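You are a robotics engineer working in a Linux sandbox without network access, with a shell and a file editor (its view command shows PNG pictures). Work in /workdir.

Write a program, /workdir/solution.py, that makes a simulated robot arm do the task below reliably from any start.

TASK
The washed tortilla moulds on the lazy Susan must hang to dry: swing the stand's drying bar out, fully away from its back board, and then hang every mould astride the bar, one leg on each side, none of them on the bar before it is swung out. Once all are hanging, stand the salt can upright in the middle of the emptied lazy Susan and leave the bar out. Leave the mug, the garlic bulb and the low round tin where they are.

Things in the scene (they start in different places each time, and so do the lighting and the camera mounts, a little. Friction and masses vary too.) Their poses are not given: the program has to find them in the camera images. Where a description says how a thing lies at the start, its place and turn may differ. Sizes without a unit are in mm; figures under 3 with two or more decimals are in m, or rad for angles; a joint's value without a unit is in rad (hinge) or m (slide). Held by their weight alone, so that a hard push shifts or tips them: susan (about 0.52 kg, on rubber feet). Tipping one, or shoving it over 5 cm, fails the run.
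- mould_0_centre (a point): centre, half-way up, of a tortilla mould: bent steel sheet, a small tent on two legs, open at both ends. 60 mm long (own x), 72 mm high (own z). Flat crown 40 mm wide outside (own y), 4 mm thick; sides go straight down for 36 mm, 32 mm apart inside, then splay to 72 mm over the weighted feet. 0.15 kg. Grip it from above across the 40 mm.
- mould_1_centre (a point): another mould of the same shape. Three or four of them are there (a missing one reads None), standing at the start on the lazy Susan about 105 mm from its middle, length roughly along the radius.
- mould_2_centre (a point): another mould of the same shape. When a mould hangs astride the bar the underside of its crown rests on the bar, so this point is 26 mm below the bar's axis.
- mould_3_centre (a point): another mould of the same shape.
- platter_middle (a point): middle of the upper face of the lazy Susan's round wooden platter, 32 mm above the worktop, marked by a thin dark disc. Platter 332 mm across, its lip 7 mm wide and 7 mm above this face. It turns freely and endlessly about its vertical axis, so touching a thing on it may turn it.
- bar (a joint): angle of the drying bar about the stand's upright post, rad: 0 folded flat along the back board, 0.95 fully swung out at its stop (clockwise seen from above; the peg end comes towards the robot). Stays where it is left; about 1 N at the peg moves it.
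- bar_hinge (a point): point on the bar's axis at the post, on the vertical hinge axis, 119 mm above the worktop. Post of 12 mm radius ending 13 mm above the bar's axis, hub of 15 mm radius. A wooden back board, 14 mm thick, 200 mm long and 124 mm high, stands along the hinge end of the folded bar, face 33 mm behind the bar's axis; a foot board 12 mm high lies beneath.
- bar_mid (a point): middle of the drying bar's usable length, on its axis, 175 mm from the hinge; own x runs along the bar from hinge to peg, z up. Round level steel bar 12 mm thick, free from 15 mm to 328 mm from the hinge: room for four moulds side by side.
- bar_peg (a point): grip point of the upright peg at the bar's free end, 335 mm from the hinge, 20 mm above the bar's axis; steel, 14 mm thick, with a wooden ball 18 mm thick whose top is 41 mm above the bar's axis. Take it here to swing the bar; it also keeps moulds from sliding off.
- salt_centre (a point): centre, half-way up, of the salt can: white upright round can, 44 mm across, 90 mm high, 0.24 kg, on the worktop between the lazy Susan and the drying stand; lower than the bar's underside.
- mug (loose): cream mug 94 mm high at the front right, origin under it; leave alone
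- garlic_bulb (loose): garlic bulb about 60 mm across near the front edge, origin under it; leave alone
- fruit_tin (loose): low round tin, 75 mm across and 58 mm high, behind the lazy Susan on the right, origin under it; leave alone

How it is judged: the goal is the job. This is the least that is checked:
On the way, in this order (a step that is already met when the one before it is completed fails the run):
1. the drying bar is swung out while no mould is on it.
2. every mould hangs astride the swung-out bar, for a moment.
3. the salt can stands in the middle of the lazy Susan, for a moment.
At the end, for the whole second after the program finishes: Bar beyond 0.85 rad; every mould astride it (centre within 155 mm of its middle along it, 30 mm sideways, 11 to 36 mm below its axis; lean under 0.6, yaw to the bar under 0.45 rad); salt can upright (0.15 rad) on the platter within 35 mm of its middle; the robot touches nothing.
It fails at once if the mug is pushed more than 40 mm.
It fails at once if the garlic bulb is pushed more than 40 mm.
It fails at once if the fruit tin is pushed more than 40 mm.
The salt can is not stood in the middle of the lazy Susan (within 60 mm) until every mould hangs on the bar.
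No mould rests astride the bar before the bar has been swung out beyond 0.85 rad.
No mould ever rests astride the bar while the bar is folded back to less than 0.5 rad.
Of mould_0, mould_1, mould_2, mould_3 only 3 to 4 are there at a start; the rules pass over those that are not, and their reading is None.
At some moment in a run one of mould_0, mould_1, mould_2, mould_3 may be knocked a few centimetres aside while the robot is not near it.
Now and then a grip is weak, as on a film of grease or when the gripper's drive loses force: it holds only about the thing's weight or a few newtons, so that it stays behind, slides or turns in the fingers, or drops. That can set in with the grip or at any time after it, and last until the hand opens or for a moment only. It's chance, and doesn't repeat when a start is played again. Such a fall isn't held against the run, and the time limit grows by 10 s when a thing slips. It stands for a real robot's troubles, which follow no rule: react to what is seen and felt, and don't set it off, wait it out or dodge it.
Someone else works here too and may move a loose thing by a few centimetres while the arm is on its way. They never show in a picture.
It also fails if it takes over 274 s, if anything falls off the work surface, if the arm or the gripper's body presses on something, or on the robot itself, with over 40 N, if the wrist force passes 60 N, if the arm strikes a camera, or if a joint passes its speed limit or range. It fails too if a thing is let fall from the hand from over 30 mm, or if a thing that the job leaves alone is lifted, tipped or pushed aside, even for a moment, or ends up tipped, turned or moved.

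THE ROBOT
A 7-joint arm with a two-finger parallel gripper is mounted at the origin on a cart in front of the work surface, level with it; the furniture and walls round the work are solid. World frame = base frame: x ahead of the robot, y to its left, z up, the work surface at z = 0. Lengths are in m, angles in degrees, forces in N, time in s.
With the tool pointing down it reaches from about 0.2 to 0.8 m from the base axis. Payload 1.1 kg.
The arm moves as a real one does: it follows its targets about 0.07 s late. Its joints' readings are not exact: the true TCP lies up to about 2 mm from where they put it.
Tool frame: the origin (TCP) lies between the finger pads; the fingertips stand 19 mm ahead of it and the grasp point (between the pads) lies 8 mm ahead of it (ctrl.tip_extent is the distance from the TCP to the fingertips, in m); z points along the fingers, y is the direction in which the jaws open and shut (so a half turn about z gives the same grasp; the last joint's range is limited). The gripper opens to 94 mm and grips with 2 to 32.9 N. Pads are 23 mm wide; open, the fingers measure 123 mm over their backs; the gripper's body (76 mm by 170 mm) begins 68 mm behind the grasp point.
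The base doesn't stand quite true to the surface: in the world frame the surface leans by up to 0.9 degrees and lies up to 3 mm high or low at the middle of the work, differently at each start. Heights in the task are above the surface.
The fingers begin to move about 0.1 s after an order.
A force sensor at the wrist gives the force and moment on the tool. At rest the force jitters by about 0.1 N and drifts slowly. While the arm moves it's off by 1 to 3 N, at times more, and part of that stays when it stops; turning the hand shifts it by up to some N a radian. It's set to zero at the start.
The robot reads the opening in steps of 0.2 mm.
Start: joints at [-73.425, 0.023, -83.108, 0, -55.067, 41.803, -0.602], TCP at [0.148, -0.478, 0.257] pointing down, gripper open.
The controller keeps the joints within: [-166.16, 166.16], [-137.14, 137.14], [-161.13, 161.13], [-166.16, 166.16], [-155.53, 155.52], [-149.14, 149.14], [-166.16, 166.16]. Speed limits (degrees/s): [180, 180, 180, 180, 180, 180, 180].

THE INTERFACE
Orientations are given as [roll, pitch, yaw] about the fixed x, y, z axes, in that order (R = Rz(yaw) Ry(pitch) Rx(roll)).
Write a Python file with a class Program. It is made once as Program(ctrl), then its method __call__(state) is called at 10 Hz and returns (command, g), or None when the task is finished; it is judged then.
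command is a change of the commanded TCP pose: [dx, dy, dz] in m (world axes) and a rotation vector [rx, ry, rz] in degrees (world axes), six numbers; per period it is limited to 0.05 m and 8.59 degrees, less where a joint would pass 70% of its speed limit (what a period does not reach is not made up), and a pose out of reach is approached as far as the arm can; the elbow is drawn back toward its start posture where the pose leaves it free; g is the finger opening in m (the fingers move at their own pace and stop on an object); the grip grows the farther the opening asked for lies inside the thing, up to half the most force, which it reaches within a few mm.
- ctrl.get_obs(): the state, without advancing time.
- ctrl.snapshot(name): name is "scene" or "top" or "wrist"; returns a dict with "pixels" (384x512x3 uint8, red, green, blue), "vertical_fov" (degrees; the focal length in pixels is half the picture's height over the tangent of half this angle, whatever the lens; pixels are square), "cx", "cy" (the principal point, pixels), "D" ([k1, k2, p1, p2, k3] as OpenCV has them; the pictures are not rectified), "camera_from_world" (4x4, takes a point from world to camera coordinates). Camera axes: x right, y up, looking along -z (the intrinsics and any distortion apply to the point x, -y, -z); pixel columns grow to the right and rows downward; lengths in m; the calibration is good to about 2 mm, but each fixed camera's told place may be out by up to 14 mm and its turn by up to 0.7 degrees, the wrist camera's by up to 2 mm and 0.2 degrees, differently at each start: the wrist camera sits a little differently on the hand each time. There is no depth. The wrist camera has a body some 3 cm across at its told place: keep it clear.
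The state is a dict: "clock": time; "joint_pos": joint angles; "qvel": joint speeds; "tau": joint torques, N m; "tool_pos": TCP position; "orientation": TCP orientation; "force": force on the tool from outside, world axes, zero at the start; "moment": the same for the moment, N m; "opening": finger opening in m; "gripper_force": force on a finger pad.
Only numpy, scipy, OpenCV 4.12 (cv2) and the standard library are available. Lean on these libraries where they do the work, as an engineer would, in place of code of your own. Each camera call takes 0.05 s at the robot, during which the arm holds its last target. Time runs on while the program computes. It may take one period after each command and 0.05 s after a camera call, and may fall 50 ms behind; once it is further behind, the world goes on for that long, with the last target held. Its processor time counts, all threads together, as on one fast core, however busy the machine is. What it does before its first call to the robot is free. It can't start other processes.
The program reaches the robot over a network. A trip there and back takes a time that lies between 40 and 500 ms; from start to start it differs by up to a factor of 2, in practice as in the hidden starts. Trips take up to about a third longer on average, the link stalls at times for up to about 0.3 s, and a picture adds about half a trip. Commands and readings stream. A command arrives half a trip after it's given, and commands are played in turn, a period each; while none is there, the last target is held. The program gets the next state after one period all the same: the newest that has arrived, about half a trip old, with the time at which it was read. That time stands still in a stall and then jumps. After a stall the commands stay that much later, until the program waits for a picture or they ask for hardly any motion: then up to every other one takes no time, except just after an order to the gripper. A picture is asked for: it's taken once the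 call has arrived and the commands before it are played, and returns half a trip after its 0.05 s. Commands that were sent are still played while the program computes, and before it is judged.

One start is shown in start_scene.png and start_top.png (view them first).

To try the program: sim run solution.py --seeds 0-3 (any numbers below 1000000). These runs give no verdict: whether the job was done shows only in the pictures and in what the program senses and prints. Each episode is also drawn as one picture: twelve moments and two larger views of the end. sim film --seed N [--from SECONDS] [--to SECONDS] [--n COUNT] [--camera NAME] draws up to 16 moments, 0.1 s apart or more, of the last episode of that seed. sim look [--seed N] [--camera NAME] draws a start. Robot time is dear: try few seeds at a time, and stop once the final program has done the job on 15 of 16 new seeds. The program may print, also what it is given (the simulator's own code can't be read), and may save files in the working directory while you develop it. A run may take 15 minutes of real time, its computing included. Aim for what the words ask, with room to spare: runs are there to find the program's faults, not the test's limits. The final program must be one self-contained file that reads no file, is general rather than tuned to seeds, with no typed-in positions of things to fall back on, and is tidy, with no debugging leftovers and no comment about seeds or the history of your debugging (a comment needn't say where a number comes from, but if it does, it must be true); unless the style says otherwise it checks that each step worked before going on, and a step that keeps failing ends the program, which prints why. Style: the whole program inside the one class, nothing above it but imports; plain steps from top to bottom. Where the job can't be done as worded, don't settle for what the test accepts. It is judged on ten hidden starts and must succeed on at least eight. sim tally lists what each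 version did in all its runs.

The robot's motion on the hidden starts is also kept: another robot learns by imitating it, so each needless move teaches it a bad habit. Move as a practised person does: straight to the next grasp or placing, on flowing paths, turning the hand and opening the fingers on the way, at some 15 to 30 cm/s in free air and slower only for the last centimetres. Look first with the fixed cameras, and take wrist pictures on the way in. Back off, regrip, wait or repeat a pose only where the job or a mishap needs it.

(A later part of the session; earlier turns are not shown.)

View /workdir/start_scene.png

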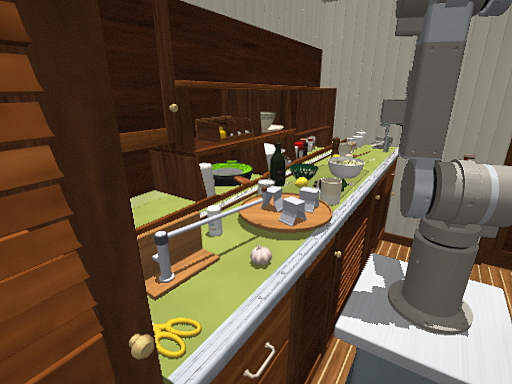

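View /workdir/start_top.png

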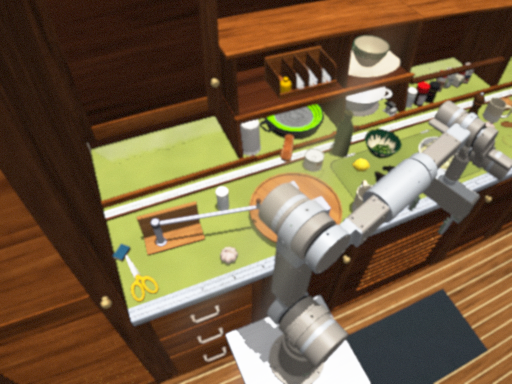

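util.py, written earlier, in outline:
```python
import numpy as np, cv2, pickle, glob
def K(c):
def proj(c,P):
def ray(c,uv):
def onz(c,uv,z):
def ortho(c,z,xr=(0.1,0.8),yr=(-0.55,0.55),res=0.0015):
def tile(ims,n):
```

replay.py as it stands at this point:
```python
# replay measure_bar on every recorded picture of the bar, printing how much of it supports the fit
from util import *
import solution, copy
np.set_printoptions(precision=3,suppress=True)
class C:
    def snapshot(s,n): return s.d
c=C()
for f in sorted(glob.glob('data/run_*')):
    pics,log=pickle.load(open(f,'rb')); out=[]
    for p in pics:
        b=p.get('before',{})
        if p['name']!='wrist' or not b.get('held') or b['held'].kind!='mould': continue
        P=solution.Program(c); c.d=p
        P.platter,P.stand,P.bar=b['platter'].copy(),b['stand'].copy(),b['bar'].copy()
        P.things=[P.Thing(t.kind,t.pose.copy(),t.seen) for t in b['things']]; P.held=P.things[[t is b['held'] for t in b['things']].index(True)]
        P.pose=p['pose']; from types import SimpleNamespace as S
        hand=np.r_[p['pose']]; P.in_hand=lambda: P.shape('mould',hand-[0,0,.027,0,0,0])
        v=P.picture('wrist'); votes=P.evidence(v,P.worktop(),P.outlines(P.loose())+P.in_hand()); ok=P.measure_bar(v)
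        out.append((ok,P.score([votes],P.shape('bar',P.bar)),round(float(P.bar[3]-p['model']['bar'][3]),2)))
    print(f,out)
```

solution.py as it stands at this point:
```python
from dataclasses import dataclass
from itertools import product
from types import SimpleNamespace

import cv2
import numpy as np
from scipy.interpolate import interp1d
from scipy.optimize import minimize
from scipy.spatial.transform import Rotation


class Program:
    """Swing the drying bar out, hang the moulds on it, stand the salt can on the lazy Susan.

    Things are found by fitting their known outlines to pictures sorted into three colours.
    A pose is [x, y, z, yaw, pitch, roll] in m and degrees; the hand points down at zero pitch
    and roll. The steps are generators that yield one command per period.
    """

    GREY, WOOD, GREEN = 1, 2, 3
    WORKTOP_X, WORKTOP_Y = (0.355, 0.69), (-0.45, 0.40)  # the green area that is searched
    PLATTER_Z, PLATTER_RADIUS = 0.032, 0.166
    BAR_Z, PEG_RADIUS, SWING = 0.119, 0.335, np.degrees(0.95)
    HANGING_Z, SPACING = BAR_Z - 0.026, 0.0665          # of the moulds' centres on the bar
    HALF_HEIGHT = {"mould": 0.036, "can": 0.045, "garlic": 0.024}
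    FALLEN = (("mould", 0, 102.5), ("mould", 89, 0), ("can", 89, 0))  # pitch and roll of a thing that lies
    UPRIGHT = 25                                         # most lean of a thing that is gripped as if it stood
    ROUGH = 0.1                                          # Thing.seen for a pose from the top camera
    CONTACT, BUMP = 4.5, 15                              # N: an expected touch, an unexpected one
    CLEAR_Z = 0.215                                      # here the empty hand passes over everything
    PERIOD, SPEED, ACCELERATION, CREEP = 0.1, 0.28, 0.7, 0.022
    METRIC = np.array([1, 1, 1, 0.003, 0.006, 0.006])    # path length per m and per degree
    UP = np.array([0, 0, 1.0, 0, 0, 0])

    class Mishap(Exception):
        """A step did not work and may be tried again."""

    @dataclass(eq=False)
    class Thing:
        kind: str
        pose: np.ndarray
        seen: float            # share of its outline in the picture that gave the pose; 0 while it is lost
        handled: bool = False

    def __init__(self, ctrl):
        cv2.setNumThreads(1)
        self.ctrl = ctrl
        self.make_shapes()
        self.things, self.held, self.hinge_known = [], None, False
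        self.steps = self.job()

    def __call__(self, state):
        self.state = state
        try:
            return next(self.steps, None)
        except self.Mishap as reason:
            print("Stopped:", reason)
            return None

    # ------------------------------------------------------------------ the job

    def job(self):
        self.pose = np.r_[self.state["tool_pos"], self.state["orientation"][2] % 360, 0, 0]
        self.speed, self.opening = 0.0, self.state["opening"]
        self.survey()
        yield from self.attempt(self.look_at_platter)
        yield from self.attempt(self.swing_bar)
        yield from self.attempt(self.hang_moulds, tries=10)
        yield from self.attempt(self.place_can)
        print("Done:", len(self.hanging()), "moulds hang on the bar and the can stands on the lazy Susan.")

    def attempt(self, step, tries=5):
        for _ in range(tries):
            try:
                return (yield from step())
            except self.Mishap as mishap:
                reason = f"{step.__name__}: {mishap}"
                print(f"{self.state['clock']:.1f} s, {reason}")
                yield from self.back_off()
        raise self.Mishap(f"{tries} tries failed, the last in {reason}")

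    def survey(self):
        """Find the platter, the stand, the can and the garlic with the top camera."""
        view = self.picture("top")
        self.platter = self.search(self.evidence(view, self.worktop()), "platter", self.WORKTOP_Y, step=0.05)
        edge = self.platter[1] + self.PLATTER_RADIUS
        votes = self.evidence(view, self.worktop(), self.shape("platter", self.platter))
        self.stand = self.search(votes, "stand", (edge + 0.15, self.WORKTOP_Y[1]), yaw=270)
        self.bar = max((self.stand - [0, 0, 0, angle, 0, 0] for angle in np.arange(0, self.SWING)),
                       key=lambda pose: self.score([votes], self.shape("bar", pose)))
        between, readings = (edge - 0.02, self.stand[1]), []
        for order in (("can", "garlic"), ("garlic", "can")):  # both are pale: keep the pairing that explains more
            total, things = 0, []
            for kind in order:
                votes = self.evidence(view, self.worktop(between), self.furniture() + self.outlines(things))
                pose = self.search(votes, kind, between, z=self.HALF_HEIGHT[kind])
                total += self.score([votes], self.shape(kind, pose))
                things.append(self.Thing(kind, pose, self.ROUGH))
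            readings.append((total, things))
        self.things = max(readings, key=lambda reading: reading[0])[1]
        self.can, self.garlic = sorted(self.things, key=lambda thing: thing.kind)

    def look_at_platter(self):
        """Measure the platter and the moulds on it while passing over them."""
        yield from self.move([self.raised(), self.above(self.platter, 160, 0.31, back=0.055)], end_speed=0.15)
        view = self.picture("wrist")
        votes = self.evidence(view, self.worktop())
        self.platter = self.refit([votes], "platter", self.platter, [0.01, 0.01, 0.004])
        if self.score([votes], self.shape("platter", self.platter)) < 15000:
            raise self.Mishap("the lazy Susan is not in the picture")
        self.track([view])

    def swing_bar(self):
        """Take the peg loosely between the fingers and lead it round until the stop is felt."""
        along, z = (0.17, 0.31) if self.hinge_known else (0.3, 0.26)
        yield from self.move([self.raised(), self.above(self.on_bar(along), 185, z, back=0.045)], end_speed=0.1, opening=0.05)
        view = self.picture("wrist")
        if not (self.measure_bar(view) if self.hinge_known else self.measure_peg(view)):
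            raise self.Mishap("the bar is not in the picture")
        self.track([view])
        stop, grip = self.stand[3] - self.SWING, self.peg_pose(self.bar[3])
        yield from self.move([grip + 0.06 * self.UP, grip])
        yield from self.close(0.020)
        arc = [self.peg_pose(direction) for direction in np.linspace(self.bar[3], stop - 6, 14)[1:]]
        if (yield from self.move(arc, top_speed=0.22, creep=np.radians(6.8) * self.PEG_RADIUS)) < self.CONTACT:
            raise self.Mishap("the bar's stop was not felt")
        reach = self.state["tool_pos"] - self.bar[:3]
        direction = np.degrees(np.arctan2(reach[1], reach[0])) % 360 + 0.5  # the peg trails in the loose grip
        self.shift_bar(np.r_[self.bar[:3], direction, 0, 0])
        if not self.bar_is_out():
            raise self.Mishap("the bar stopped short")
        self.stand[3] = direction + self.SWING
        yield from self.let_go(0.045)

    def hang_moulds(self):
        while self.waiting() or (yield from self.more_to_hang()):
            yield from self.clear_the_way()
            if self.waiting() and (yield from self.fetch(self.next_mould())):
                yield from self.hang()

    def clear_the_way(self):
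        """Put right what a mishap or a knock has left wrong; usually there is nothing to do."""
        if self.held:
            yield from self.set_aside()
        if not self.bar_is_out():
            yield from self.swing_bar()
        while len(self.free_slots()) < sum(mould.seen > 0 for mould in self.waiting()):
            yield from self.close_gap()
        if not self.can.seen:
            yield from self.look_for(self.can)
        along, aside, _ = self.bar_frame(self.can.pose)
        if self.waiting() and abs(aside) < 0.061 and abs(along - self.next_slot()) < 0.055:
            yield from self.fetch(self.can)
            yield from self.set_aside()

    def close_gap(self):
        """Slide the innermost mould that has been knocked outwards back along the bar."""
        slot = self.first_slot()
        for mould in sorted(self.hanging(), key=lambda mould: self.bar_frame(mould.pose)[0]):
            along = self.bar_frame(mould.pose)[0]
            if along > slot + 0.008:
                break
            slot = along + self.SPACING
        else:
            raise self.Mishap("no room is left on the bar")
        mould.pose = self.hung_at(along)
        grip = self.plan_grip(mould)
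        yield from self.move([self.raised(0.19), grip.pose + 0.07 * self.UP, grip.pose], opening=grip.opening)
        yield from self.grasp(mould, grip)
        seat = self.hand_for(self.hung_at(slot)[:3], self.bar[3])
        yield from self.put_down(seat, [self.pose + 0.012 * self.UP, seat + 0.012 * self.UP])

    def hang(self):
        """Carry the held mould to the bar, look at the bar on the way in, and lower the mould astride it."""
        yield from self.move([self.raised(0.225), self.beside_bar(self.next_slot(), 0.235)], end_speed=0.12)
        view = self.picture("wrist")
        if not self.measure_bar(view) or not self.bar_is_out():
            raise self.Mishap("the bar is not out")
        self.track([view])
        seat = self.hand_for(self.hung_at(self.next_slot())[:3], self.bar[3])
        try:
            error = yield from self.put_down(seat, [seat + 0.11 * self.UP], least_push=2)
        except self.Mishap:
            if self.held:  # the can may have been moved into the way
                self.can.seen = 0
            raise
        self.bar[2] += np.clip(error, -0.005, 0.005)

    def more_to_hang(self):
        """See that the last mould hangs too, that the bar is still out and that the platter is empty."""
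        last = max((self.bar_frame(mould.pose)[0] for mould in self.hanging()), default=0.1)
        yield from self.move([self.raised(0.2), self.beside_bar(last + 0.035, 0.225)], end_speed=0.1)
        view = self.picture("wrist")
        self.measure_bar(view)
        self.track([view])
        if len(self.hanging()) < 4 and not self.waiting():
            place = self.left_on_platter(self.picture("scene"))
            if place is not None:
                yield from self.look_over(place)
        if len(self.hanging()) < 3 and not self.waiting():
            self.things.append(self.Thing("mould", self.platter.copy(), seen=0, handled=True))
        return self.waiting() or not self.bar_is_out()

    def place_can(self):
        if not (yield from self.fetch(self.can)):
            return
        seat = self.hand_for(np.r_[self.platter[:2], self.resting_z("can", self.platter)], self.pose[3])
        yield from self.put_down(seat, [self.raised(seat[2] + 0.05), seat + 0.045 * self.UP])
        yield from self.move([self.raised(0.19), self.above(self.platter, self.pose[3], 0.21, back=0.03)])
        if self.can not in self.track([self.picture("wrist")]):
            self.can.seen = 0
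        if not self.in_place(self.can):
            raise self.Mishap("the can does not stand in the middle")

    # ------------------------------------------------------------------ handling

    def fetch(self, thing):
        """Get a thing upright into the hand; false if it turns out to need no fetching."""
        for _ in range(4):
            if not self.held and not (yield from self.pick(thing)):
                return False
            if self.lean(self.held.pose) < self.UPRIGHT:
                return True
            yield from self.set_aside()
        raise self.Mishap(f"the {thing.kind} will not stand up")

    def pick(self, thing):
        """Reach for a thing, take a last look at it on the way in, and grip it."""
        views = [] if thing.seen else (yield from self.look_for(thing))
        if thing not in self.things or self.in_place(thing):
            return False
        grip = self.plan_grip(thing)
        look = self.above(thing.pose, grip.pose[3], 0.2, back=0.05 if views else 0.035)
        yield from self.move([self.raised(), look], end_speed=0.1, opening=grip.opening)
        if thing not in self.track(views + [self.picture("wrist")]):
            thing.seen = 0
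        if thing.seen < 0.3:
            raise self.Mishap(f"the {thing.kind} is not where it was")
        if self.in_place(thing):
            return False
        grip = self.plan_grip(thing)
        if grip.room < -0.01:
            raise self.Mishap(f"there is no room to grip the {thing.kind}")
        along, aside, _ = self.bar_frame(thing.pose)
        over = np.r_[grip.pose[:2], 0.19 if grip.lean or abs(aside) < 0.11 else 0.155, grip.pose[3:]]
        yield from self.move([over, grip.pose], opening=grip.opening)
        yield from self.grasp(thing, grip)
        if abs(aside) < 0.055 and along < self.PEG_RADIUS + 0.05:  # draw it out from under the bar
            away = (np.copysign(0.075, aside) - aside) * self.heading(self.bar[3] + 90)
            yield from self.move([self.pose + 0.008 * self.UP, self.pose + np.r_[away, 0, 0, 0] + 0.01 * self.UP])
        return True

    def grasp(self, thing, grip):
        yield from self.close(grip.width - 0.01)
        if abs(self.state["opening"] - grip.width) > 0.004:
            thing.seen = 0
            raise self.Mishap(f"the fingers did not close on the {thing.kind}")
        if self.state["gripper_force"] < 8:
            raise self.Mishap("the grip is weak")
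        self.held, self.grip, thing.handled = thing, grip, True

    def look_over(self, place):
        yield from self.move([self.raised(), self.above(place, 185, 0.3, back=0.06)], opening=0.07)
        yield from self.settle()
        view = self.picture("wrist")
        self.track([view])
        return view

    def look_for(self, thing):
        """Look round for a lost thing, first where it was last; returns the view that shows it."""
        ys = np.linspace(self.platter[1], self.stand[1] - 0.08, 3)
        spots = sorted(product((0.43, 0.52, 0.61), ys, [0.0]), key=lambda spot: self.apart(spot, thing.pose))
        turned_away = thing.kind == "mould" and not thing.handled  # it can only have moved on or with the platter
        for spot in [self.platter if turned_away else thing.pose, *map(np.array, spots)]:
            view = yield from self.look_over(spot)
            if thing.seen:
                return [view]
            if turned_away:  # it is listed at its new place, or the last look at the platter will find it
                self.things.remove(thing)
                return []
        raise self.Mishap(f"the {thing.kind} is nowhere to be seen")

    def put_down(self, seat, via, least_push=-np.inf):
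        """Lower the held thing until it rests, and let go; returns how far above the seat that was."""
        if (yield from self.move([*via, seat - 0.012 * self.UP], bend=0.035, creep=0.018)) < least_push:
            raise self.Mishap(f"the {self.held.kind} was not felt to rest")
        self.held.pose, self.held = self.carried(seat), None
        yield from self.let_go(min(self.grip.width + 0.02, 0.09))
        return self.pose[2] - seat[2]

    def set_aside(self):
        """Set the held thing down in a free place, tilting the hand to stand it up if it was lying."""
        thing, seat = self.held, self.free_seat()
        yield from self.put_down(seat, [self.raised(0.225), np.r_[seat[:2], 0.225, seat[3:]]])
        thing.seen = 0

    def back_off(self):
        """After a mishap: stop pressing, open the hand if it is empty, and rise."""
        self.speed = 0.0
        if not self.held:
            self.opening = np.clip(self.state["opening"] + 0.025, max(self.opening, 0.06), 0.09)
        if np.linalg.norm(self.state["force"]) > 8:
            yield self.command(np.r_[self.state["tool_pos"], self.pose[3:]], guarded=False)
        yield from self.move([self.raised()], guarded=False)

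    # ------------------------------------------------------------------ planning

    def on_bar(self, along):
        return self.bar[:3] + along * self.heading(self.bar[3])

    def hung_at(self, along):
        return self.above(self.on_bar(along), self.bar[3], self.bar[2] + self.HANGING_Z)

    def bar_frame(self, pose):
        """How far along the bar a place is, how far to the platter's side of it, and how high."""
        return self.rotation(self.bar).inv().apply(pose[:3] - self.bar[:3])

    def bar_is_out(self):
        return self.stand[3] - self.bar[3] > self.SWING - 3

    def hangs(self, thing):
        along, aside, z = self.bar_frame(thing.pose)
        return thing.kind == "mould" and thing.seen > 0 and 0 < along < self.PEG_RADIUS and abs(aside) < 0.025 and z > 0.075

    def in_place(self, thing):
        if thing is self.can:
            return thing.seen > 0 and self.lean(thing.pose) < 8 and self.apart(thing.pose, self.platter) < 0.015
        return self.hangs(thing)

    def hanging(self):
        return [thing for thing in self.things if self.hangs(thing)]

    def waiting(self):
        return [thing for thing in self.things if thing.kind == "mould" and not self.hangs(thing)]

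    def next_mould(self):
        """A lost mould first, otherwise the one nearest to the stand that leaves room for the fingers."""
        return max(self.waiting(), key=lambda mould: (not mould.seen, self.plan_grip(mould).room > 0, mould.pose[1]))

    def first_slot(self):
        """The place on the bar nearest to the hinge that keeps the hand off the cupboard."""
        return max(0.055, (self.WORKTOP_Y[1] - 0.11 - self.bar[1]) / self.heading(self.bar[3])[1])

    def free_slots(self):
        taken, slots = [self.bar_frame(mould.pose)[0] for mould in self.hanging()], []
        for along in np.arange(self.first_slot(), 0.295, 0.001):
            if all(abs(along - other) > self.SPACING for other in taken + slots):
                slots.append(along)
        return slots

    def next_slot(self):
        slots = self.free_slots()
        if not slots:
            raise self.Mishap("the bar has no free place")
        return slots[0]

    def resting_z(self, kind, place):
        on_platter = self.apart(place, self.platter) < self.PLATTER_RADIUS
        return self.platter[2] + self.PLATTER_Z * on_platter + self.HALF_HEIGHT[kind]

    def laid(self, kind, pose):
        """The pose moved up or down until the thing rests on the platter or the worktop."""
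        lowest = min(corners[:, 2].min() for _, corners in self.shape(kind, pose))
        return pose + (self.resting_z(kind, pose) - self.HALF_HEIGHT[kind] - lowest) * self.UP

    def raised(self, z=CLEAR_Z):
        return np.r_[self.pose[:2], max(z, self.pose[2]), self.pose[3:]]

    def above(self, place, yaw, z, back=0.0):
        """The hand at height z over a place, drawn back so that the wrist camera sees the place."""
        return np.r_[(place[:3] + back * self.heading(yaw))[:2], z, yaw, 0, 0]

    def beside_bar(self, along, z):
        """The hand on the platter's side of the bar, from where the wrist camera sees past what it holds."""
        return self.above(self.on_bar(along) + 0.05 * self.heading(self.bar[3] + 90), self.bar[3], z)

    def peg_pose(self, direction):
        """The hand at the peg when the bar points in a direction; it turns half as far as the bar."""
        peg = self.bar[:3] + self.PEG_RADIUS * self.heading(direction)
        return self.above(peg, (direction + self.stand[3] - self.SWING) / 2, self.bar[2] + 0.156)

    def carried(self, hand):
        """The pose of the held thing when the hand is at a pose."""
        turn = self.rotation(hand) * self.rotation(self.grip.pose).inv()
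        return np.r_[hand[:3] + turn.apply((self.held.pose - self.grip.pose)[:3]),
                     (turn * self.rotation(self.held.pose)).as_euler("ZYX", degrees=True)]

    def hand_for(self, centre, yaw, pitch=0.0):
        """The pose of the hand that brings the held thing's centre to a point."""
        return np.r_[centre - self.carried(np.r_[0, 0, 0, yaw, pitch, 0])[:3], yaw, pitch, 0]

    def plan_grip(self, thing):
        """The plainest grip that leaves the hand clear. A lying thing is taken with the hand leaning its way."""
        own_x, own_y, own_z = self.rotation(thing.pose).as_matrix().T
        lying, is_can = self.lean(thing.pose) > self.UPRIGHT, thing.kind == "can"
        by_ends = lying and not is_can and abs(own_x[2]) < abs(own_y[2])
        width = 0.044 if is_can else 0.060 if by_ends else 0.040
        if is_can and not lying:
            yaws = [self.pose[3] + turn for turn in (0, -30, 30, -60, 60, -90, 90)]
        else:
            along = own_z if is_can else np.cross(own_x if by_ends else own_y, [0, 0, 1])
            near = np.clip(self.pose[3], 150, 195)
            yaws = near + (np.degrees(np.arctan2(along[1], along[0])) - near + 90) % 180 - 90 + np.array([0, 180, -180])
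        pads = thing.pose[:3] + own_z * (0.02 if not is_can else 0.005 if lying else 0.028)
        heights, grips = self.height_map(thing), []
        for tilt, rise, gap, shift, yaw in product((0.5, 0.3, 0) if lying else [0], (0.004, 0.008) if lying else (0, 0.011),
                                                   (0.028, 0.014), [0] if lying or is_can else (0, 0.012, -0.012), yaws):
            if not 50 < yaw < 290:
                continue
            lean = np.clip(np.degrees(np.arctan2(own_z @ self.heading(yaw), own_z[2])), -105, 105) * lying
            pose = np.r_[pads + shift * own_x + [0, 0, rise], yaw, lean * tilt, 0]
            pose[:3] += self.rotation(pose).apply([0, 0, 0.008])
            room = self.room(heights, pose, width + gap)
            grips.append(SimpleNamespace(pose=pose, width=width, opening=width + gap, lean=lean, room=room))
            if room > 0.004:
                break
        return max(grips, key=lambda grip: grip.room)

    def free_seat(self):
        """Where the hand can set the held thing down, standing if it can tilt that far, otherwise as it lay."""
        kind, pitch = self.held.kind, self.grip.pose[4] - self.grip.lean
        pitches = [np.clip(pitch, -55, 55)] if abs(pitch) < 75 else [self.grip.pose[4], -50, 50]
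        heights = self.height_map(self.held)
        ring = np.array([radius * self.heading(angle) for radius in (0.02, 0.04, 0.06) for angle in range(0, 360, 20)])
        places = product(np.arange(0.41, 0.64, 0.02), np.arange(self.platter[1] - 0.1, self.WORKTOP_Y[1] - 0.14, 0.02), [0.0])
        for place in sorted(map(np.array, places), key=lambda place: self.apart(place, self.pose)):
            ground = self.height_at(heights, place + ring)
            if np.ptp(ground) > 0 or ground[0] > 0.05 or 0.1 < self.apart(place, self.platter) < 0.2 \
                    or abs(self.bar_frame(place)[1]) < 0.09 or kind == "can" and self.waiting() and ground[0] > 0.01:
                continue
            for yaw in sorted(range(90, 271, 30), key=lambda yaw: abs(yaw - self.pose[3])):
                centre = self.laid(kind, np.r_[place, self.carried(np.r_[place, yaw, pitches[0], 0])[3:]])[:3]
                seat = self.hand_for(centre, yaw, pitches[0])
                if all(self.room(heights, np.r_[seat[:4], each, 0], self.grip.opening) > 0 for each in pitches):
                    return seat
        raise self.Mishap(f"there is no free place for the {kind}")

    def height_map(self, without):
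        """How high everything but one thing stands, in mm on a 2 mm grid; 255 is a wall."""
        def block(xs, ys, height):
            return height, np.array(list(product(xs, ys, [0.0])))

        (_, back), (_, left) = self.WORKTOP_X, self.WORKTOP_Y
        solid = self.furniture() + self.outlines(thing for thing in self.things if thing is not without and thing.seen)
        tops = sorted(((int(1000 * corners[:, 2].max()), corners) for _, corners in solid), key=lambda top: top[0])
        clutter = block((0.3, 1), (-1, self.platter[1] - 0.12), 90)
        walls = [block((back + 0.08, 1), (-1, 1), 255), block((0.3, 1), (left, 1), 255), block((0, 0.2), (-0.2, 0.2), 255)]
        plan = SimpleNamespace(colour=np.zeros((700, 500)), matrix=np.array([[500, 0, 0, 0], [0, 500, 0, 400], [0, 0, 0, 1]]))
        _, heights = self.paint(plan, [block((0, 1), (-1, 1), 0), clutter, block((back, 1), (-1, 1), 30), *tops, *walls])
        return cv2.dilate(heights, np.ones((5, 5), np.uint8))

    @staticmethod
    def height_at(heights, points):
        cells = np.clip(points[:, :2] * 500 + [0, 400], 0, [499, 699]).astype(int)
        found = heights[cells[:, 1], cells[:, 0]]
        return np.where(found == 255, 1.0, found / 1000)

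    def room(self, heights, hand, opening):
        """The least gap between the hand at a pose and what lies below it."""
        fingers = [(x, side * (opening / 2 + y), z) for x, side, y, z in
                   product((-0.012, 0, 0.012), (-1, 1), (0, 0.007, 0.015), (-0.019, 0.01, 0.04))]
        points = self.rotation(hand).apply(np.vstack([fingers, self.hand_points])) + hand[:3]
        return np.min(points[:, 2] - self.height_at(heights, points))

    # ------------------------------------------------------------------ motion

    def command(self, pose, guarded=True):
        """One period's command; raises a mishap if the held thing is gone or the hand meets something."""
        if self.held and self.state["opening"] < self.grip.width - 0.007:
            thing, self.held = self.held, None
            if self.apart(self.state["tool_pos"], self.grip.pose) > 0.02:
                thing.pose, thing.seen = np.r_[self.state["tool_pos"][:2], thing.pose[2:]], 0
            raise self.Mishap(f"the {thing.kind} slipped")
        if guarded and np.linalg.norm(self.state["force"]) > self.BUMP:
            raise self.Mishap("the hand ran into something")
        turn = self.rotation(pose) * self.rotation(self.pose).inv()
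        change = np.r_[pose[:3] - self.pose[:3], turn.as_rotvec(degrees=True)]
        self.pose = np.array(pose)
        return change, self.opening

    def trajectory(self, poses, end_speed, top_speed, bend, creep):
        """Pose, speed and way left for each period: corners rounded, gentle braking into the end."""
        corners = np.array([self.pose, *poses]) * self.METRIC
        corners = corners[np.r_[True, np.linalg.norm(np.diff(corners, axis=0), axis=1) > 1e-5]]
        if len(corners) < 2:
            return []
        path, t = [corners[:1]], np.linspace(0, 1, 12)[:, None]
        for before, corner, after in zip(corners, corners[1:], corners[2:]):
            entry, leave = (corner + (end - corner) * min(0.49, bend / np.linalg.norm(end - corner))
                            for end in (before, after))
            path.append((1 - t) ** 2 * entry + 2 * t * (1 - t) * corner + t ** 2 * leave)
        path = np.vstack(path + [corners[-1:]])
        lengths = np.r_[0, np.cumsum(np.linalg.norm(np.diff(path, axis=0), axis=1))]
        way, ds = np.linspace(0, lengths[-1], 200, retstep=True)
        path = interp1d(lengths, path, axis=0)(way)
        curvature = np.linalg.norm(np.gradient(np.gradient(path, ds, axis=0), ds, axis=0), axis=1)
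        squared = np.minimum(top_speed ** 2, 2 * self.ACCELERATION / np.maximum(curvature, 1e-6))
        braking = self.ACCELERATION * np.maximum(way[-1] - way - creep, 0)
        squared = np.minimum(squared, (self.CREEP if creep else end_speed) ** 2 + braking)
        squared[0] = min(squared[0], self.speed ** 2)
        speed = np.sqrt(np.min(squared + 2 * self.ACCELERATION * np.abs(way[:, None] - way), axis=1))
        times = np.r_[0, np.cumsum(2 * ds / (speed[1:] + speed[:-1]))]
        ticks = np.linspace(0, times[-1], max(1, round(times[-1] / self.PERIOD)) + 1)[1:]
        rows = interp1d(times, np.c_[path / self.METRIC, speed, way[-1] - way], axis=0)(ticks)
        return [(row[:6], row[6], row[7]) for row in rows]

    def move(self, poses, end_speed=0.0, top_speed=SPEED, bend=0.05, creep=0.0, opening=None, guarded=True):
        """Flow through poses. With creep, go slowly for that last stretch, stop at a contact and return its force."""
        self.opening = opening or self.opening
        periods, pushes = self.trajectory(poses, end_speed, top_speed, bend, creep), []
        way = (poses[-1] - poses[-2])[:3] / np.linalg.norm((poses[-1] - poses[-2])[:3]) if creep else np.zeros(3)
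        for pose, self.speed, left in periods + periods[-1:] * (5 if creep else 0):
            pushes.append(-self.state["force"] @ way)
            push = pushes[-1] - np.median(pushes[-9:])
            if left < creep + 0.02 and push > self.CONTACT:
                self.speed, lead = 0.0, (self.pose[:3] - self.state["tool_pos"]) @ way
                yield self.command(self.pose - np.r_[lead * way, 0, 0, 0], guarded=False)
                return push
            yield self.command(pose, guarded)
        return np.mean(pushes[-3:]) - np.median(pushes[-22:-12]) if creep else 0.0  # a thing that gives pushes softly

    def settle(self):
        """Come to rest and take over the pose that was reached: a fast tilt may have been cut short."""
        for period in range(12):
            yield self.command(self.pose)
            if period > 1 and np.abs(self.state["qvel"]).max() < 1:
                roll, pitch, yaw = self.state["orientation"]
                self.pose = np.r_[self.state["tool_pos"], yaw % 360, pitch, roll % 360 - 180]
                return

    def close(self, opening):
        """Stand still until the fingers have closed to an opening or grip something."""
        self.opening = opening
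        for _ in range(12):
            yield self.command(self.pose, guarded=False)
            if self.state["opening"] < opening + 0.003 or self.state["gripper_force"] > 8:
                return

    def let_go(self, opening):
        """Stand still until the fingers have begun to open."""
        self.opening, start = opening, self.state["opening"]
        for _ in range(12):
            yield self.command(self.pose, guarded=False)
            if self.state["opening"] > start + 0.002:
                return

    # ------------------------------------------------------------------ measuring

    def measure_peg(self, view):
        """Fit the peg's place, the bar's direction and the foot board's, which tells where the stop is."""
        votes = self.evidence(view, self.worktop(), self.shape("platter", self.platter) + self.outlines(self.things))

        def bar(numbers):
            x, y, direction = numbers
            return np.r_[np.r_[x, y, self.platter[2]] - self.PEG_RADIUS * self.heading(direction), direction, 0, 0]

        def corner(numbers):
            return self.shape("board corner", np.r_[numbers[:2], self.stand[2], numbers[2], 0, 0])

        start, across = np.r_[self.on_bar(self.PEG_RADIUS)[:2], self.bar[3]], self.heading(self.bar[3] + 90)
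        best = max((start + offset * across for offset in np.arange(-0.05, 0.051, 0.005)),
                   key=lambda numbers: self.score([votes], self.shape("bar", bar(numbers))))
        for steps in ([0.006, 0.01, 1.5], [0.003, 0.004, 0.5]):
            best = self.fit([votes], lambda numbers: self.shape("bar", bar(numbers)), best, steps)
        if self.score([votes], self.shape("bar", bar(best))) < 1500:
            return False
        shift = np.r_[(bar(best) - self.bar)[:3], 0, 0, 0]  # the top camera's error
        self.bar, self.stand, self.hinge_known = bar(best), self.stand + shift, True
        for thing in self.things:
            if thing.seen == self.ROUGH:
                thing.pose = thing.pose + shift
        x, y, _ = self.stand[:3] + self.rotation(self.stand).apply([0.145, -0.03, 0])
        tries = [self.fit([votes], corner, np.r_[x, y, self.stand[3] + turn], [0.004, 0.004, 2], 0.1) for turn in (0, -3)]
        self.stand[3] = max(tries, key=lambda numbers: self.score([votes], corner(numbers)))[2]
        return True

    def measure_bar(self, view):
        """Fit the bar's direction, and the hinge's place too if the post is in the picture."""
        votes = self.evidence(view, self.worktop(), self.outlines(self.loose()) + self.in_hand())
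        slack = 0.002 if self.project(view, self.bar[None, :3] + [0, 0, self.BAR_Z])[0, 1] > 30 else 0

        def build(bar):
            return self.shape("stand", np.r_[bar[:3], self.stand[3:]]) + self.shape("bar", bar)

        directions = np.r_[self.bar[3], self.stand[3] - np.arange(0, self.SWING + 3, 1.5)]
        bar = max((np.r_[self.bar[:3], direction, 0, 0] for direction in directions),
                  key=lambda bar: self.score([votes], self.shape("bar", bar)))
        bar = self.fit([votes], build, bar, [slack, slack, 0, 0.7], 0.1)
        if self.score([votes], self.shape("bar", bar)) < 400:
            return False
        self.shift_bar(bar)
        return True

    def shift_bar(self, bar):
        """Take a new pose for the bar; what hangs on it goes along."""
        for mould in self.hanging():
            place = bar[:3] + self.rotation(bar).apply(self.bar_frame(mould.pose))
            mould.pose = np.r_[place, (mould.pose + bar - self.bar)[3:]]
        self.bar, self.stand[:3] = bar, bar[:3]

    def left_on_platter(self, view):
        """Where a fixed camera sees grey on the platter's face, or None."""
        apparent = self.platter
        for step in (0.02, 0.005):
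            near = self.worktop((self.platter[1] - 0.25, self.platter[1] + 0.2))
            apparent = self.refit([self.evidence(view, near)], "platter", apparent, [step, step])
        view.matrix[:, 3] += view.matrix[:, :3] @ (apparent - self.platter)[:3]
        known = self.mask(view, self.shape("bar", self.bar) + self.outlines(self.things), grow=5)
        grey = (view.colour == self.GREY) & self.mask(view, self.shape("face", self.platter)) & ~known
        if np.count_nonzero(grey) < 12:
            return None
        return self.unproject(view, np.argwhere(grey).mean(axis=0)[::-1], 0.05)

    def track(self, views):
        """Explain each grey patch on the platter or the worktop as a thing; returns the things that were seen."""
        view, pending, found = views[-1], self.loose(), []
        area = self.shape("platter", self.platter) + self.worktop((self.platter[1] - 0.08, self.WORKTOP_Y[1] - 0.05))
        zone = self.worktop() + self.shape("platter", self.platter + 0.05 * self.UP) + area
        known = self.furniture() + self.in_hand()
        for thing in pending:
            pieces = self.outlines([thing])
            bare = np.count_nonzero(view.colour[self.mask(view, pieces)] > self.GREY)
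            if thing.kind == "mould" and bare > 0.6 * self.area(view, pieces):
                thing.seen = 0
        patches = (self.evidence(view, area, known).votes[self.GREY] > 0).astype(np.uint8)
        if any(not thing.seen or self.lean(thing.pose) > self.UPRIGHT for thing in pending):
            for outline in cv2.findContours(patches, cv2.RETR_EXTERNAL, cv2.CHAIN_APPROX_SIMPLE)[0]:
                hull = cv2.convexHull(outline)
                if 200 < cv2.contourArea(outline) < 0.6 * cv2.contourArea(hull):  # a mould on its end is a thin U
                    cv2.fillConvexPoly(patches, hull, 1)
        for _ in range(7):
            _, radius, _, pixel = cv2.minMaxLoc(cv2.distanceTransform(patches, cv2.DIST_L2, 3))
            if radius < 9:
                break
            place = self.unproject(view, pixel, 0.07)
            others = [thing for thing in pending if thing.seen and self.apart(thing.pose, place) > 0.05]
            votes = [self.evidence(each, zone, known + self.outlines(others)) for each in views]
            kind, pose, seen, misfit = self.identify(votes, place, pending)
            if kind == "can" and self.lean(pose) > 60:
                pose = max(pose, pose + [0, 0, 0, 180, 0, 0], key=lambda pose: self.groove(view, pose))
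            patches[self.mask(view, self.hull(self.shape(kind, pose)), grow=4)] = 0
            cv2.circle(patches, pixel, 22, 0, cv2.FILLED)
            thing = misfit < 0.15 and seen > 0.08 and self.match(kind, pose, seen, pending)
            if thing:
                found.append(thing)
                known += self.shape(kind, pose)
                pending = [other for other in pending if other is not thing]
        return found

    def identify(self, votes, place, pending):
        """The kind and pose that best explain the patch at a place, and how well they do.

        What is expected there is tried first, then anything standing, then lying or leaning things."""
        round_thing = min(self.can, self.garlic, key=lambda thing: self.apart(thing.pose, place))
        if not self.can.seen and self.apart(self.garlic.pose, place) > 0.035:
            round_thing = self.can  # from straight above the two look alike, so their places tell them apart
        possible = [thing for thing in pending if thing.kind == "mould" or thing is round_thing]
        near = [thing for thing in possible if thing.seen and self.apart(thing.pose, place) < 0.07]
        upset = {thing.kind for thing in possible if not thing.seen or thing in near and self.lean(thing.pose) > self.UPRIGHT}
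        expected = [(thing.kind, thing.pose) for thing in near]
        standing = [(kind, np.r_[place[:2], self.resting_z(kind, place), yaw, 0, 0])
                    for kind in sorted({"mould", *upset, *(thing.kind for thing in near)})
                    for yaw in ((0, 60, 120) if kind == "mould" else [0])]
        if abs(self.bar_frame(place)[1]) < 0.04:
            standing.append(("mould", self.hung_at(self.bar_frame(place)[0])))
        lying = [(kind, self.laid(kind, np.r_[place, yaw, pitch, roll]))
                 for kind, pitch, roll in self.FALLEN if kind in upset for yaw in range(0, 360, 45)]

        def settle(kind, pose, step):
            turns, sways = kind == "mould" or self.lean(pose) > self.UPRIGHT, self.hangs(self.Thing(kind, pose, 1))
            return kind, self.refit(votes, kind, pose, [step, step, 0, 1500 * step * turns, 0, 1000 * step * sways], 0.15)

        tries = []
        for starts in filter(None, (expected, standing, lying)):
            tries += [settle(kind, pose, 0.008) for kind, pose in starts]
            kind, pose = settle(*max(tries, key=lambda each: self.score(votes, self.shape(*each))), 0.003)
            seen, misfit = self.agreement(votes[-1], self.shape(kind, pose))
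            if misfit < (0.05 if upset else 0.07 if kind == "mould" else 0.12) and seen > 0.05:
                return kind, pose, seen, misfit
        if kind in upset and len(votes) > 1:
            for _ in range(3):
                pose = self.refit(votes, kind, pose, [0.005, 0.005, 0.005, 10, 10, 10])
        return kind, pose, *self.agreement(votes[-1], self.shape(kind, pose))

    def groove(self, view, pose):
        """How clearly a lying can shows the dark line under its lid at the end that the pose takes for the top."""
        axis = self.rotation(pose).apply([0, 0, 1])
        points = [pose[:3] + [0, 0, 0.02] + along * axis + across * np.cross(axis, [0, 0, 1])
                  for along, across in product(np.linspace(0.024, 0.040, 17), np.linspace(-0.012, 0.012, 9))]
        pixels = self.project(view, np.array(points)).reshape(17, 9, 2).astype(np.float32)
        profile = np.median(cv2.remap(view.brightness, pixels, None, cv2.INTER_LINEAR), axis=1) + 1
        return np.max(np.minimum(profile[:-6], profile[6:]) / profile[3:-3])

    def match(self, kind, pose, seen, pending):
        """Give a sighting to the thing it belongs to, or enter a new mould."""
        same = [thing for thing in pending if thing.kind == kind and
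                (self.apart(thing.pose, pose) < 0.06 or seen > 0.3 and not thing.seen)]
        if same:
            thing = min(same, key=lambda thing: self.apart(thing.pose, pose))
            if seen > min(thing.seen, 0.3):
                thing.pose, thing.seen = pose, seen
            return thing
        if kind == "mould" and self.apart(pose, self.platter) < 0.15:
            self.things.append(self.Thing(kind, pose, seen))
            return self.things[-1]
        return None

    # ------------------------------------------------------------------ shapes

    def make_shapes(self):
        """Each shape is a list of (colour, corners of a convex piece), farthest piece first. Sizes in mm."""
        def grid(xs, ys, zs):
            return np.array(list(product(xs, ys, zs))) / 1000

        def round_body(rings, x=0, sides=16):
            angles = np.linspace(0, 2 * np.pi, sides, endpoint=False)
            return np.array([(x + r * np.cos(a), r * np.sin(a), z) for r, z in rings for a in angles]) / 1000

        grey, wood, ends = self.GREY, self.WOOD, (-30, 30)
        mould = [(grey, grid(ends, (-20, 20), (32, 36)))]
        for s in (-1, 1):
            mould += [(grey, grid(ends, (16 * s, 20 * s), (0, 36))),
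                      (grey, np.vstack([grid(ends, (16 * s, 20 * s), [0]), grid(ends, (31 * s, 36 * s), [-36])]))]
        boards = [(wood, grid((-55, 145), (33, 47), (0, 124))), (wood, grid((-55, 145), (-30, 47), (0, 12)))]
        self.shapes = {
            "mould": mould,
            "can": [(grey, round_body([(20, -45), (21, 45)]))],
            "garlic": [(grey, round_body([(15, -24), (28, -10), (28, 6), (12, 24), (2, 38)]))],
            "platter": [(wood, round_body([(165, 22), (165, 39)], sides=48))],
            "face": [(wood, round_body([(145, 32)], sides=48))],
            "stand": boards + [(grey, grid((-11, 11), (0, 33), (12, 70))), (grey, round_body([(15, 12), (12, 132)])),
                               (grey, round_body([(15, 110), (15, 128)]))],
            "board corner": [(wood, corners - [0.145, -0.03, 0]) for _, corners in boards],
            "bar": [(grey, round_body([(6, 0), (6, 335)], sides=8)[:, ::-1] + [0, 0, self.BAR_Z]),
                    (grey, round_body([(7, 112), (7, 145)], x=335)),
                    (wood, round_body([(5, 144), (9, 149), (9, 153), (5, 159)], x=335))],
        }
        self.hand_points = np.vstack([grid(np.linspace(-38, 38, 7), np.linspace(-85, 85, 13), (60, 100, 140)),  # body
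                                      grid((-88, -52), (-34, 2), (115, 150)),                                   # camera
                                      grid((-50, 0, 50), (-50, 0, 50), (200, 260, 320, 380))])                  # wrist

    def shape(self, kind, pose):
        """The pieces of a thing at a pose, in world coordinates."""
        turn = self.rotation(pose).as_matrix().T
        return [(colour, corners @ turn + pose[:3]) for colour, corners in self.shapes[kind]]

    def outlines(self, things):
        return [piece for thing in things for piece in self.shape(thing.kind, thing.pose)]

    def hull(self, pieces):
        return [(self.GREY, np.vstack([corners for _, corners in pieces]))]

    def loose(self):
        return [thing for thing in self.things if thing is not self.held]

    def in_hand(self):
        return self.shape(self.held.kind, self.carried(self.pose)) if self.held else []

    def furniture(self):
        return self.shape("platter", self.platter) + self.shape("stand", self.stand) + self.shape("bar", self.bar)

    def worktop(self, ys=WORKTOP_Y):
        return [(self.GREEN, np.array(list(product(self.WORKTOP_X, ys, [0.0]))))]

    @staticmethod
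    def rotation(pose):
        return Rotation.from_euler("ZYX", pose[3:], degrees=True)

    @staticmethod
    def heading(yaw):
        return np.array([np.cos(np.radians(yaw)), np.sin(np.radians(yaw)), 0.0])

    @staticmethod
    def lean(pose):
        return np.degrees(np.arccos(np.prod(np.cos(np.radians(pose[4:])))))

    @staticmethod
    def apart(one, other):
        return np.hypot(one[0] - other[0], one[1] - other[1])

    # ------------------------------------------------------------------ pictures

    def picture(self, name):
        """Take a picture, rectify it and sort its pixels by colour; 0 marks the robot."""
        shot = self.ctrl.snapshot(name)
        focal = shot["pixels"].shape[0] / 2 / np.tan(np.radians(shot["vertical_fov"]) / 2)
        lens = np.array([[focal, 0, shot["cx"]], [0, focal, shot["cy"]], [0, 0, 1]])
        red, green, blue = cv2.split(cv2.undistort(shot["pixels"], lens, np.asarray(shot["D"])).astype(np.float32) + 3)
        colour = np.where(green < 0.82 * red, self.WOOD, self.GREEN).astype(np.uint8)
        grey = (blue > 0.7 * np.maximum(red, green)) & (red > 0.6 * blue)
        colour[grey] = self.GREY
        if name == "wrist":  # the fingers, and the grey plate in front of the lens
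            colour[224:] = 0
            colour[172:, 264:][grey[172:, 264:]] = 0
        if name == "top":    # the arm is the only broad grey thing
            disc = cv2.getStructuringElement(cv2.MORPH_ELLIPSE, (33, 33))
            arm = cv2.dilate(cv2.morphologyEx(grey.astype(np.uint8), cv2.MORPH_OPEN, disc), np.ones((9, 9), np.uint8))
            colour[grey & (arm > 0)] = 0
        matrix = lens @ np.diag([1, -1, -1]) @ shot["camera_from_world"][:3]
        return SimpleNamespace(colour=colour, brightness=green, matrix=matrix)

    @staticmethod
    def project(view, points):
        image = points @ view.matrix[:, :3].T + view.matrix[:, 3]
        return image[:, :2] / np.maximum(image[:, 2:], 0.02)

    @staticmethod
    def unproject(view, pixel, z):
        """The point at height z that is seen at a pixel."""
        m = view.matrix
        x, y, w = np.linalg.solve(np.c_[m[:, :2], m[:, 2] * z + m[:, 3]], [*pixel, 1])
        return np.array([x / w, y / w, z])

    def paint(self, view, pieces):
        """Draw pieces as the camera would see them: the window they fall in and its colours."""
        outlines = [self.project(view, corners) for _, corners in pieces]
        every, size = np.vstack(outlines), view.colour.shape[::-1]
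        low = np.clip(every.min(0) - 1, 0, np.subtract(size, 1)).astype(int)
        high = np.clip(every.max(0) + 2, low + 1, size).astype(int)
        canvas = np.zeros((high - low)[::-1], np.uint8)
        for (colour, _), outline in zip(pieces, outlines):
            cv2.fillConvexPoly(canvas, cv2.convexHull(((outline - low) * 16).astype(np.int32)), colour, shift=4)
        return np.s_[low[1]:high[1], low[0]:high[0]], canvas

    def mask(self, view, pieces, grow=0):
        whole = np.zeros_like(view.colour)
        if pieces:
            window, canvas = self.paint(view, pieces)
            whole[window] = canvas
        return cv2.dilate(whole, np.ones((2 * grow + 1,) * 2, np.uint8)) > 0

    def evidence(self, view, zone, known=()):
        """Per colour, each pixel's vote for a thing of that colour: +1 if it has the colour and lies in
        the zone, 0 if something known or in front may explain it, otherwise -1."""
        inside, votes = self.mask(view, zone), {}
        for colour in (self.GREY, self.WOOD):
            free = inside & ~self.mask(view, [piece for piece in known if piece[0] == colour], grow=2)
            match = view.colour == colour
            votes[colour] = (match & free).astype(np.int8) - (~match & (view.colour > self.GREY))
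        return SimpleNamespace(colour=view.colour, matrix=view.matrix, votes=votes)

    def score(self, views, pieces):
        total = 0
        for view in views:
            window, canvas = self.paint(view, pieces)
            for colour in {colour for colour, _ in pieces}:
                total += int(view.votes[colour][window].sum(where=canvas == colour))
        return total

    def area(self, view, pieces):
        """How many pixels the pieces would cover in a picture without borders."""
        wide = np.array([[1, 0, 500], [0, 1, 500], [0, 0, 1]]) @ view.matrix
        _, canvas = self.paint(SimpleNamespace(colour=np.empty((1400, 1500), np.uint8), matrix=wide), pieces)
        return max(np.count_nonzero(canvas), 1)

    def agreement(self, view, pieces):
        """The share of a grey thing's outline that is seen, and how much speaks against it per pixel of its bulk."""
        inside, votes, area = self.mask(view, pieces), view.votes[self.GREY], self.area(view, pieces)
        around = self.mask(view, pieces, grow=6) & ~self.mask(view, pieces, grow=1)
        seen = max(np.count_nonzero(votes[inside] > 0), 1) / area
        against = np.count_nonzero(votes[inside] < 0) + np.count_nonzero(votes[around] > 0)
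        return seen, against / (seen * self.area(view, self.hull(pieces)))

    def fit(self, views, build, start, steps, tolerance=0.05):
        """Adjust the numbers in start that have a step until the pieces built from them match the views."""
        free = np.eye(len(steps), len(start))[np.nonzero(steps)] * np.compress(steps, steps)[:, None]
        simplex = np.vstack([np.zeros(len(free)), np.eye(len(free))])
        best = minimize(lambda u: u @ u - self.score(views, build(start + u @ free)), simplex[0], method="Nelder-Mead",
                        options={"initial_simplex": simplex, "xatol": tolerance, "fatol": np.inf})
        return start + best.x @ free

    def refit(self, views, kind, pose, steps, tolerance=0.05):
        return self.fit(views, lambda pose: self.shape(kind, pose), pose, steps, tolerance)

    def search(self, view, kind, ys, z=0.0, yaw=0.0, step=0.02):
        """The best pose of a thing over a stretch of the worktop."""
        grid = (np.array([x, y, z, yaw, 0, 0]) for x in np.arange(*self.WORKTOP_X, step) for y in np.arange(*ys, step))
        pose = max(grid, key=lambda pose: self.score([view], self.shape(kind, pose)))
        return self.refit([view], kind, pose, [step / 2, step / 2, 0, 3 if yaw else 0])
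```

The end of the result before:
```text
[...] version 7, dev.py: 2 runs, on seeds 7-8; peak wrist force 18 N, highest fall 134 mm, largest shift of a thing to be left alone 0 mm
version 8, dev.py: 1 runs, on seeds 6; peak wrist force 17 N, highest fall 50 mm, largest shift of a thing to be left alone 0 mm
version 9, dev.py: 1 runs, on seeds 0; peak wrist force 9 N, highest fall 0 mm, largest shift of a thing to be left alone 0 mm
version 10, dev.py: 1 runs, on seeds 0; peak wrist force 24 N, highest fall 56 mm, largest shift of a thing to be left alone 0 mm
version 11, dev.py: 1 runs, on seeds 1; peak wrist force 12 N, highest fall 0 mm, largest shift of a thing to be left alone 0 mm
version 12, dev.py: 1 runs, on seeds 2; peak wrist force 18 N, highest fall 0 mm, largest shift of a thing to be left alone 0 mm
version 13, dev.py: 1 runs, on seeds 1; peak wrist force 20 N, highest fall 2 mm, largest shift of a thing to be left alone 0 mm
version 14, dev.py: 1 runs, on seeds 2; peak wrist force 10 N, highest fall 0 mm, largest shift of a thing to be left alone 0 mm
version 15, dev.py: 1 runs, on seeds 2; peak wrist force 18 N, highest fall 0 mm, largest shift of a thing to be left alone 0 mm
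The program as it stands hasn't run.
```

```bash
cd /workdir && cp solution.py old_solution.py && python3 - <<'P'
s=open('solution.py').read()
a=s.index('    def measure_bar(self, view):'); b=s.index('    def shift_bar(self, bar):')
s=s[:a]+'''    def measure_bar(self, view):
        """Find the bar's direction with its load, then fit the bare bar, and the hinge too if it is in the picture."""
        def loaded(turn):
            matrix, hinge = self.rotation([0, 0, 0, turn, 0, 0]).as_matrix().T, self.bar[:3]
            return [(colour, (corners - hinge) @ matrix + hinge) for colour, corners in load]

        def bare(bar):
            return self.shape("stand", np.r_[bar[:3], self.stand[3:]]) + self.shape("bar", bar)

        load = self.shape("bar", self.bar) + self.outlines(self.hanging())
        others = self.outlines(thing for thing in self.loose() if not self.hangs(thing)) + self.in_hand()
        votes = self.evidence(view, self.worktop(), others)
        turns = np.r_[0, self.stand[3] - self.bar[3] - np.arange(0, self.SWING + 3, 1.5)]
        turn = max(turns, key=lambda turn: self.score([votes], loaded(turn)))
        if self.score([votes], loaded(turn)) < 400:
            return False
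        self.shift_bar(self.bar + [0, 0, 0, turn, 0, 0])
        votes = self.evidence(view, self.worktop(), others + self.outlines(self.hanging()))
        slack = 0.002 if self.project(view, self.bar[None, :3] + [0, 0, self.BAR_Z])[0, 1] > 30 else 0
        self.shift_bar(self.fit([votes], bare, self.bar, [slack, slack, 0, 0.7], 0.1))
        return True

'''+s[b:]
open('solution.py','w').write(s)
P
cat > replay2.py <<'P'
from util import *
import solution, old_solution, time
np.set_printoptions(precision=3,suppress=True)
class C:
    def snapshot(s,n): return s.d
c=C()
for f in sorted(glob.glob('data/run_*')):
    pics,log=pickle.load(open(f,'rb')); print(f)
    for p in pics:
        b=p.get('before',{})
        if p['name']!='wrist' or 'bar' not in b: continue
        if not (abs(p['pose'][3]-b['bar'][3])<.01 and p['pose'][2]>.22 or f.endswith('_2.pkl') and p['clock']>62): continue
        row=[]
        for M in (old_solution,solution):
            P=M.Program(c); c.d=p
            P.platter,P.stand,P.bar=b['platter'].copy(),b['stand'].copy(),b['bar'].copy()
            P.things=[P.Thing(t.kind,t.pose.copy(),t.seen) for t in b['things']]
            P.held=P.things[[t is b['held'] for t in b['things']].index(True)] if b.get('held') else None
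            P.pose=p['pose']; hand=np.r_[p['pose']]
            if P.held: P.in_hand=lambda: P.shape('mould',hand-[0,0,.027,0,0,0])
            v=P.picture('wrist'); t=time.process_time(); ok=P.measure_bar(v); t=time.process_time()-t
            row+=[ok,round(float(P.stand[3]-P.bar[3]),2),round(t,3)]
        print('  %.1f'%p['clock'],len(P.hanging()),bool(P.held),round(float(b['stand'][3]-b['bar'][3]),2),row)
P
python3 replay2.py
```

```text
data/run_1.pkl
  35.9 0 True 54.43 [True, 55.19, 0.042, True, 55.19, 0.039]
  48.1 1 True 55.19 [True, 55.33, 0.019, True, 55.32, 0.025]
  57.1 2 True 55.33 [True, 55.06, 0.015, True, 55.06, 0.021]
  60.0 3 False 55.06 [True, 54.98, 0.014, True, 54.98, 0.025]
data/run_2.pkl
  14.3 0 True 54.43 [True, 55.72, 0.015, True, 55.72, 0.016]
  26.1 1 True 55.72 [True, 54.93, 0.015, True, 54.93, 0.019]
  41.5 2 True 54.93 [True, 54.76, 0.014, True, 54.76, 0.022]
  56.2 3 True 54.76 [True, 54.49, 0.013, True, 54.49, 0.025]
  63.3 4 False 54.49 [True, 43.06, 0.013, True, 48.48, 0.029]
  64.3 4 False 43.06 [False, 43.06, 0.012, True, 48.49, 0.03]
  65.6 4 False 43.06 [False, 43.06, 0.013, True, 48.36, 0.031]
  66.7 4 False 43.06 [False, 43.06, 0.015, True, 44.9, 0.028]
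  68.0 4 False 43.06 [False, 43.06, 0.013, True, 48.36, 0.031]
  69.1 4 False 43.06 [False, 43.06, 0.015, True, 44.38, 0.029]
  70.3 4 False 43.06 [False, 43.06, 0.013, True, 48.31, 0.031]
  71.5 4 False 43.06 [False, 43.06, 0.014, True, 48.66, 0.031]
  72.7 4 False 43.06 [False, 43.06, 0.024, True, 48.31, 0.045]
  73.9 4 False 43.06 [False, 43.06, 0.014, True, 48.66, 0.031]
  75.1 4 False 43.06 [False, 43.06, 0.013, True, 48.31, 0.03]
  76.2 4 False 43.06 [False, 43.06, 0.013, True, 44.72, 0.03]
  77.5 4 False 43.06 [False, 43.06, 0.012, True, 48.31, 0.03]
  78.6 4 False 43.06 [False, 43.06, 0.013, True, 44.38, 0.027]
  79.9 4 False 43.06 [False, 43.06, 0.013, True, 48.31, 0.029]
  81.0 4 False 43.06 [False, 43.06, 0.013, True, 44.72, 0.029]
  82.3 4 False 43.06 [False, 43.06, 0.012, True, 48.31, 0.03]
  83.4 4 False 43.06 [False, 43.06, 0.016, True, 44.9, 0.03]
  84.7 4 False 43.06 [False, 43.06, 0.013, True, 48.31, 0.03]
  85.8 4 False 43.06 [False, 43.06, 0.015, True, 48.57, 0.031]
data/run_3.pkl
  13.0 0 True 54.43 [True, 54.9, 0.023, True, 54.9, 0.025]
  20.9 1 True 55.32 [True, 54.04, 0.015, True, 54.04, 0.021]
  28.9 2 True 54.06 [True, 54.06, 0.014, True, 54.04, 0.023]
  36.6 3 True 54.06 [True, 54.0, 0.013, True, 54.0, 0.024]
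  39.7 4 False 53.99 [False, 53.99, 0.013, True, 54.04, 0.027]
data/run_4.pkl
  13.3 0 True 54.43 [True, 54.74, 0.027, True, 54.74, 0.029]
  21.4 1 True 54.76 [True, 54.8, 0.014, True, 54.8, 0.019]
  29.8 2 True 54.8 [True, 54.58, 0.014, True, 54.58, 0.022]
  37.8 3 True 54.56 [True, 54.56, 0.013, True, 54.56, 0.024]
  40.8 4 False 54.56 [False, 54.56, 0.013, True, 54.43, 0.028]
data/run_5.pkl
  13.8 0 True 54.43 [True, 53.97, 0.032, True, 53.97, 0.033]
  22.1 1 True 54.45 [True, 53.56, 0.014, True, 53.56, 0.018]
  30.4 2 True 53.53 [True, 53.45, 0.015, True, 53.45, 0.022]
  33.2 3 False 53.47 [False, 53.47, 0.014, True, 53.52, 0.025]
data/run_6.pkl
  22.7 0 True 54.43 [True, 55.26, 0.021, True, 55.26, 0.022]
  60.0 1 True 55.26 [True, 54.82, 0.015, True, 54.82, 0.021]
  68.7 2 True 54.82 [True, 54.99, 0.014, True, 54.99, 0.022]
  71.2 3 False 54.99 [False, 54.99, 0.014, True, 54.78, 0.025]
data/run_7.pkl
  22.7 0 True 54.43 [True, 55.31, 0.038, True, 55.31, 0.039]
  30.8 1 True 55.31 [True, 54.96, 0.016, False, 55.31, 0.013]
  36.0 1 True 54.74 [True, 54.7, 0.014, True, 54.7, 0.019]
  44.5 2 True 54.7 [True, 54.66, 0.013, True, 54.66, 0.021]
  47.3 3 False 54.66 [False, 54.66, 0.013, True, 54.44, 0.024]
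data/run_8.pkl
  19.2 0 True 54.43 [True, 54.93, 0.027, True, 54.93, 0.028]
  26.9 1 True 54.93 [True, 54.44, 0.015, True, 54.44, 0.019]
  40.2 2 True 54.44 [True, 54.88, 0.018, True, 54.88, 0.023]
  43.2 3 False 54.88 [False, 54.88, 0.014, True, 54.4, 0.026]
```

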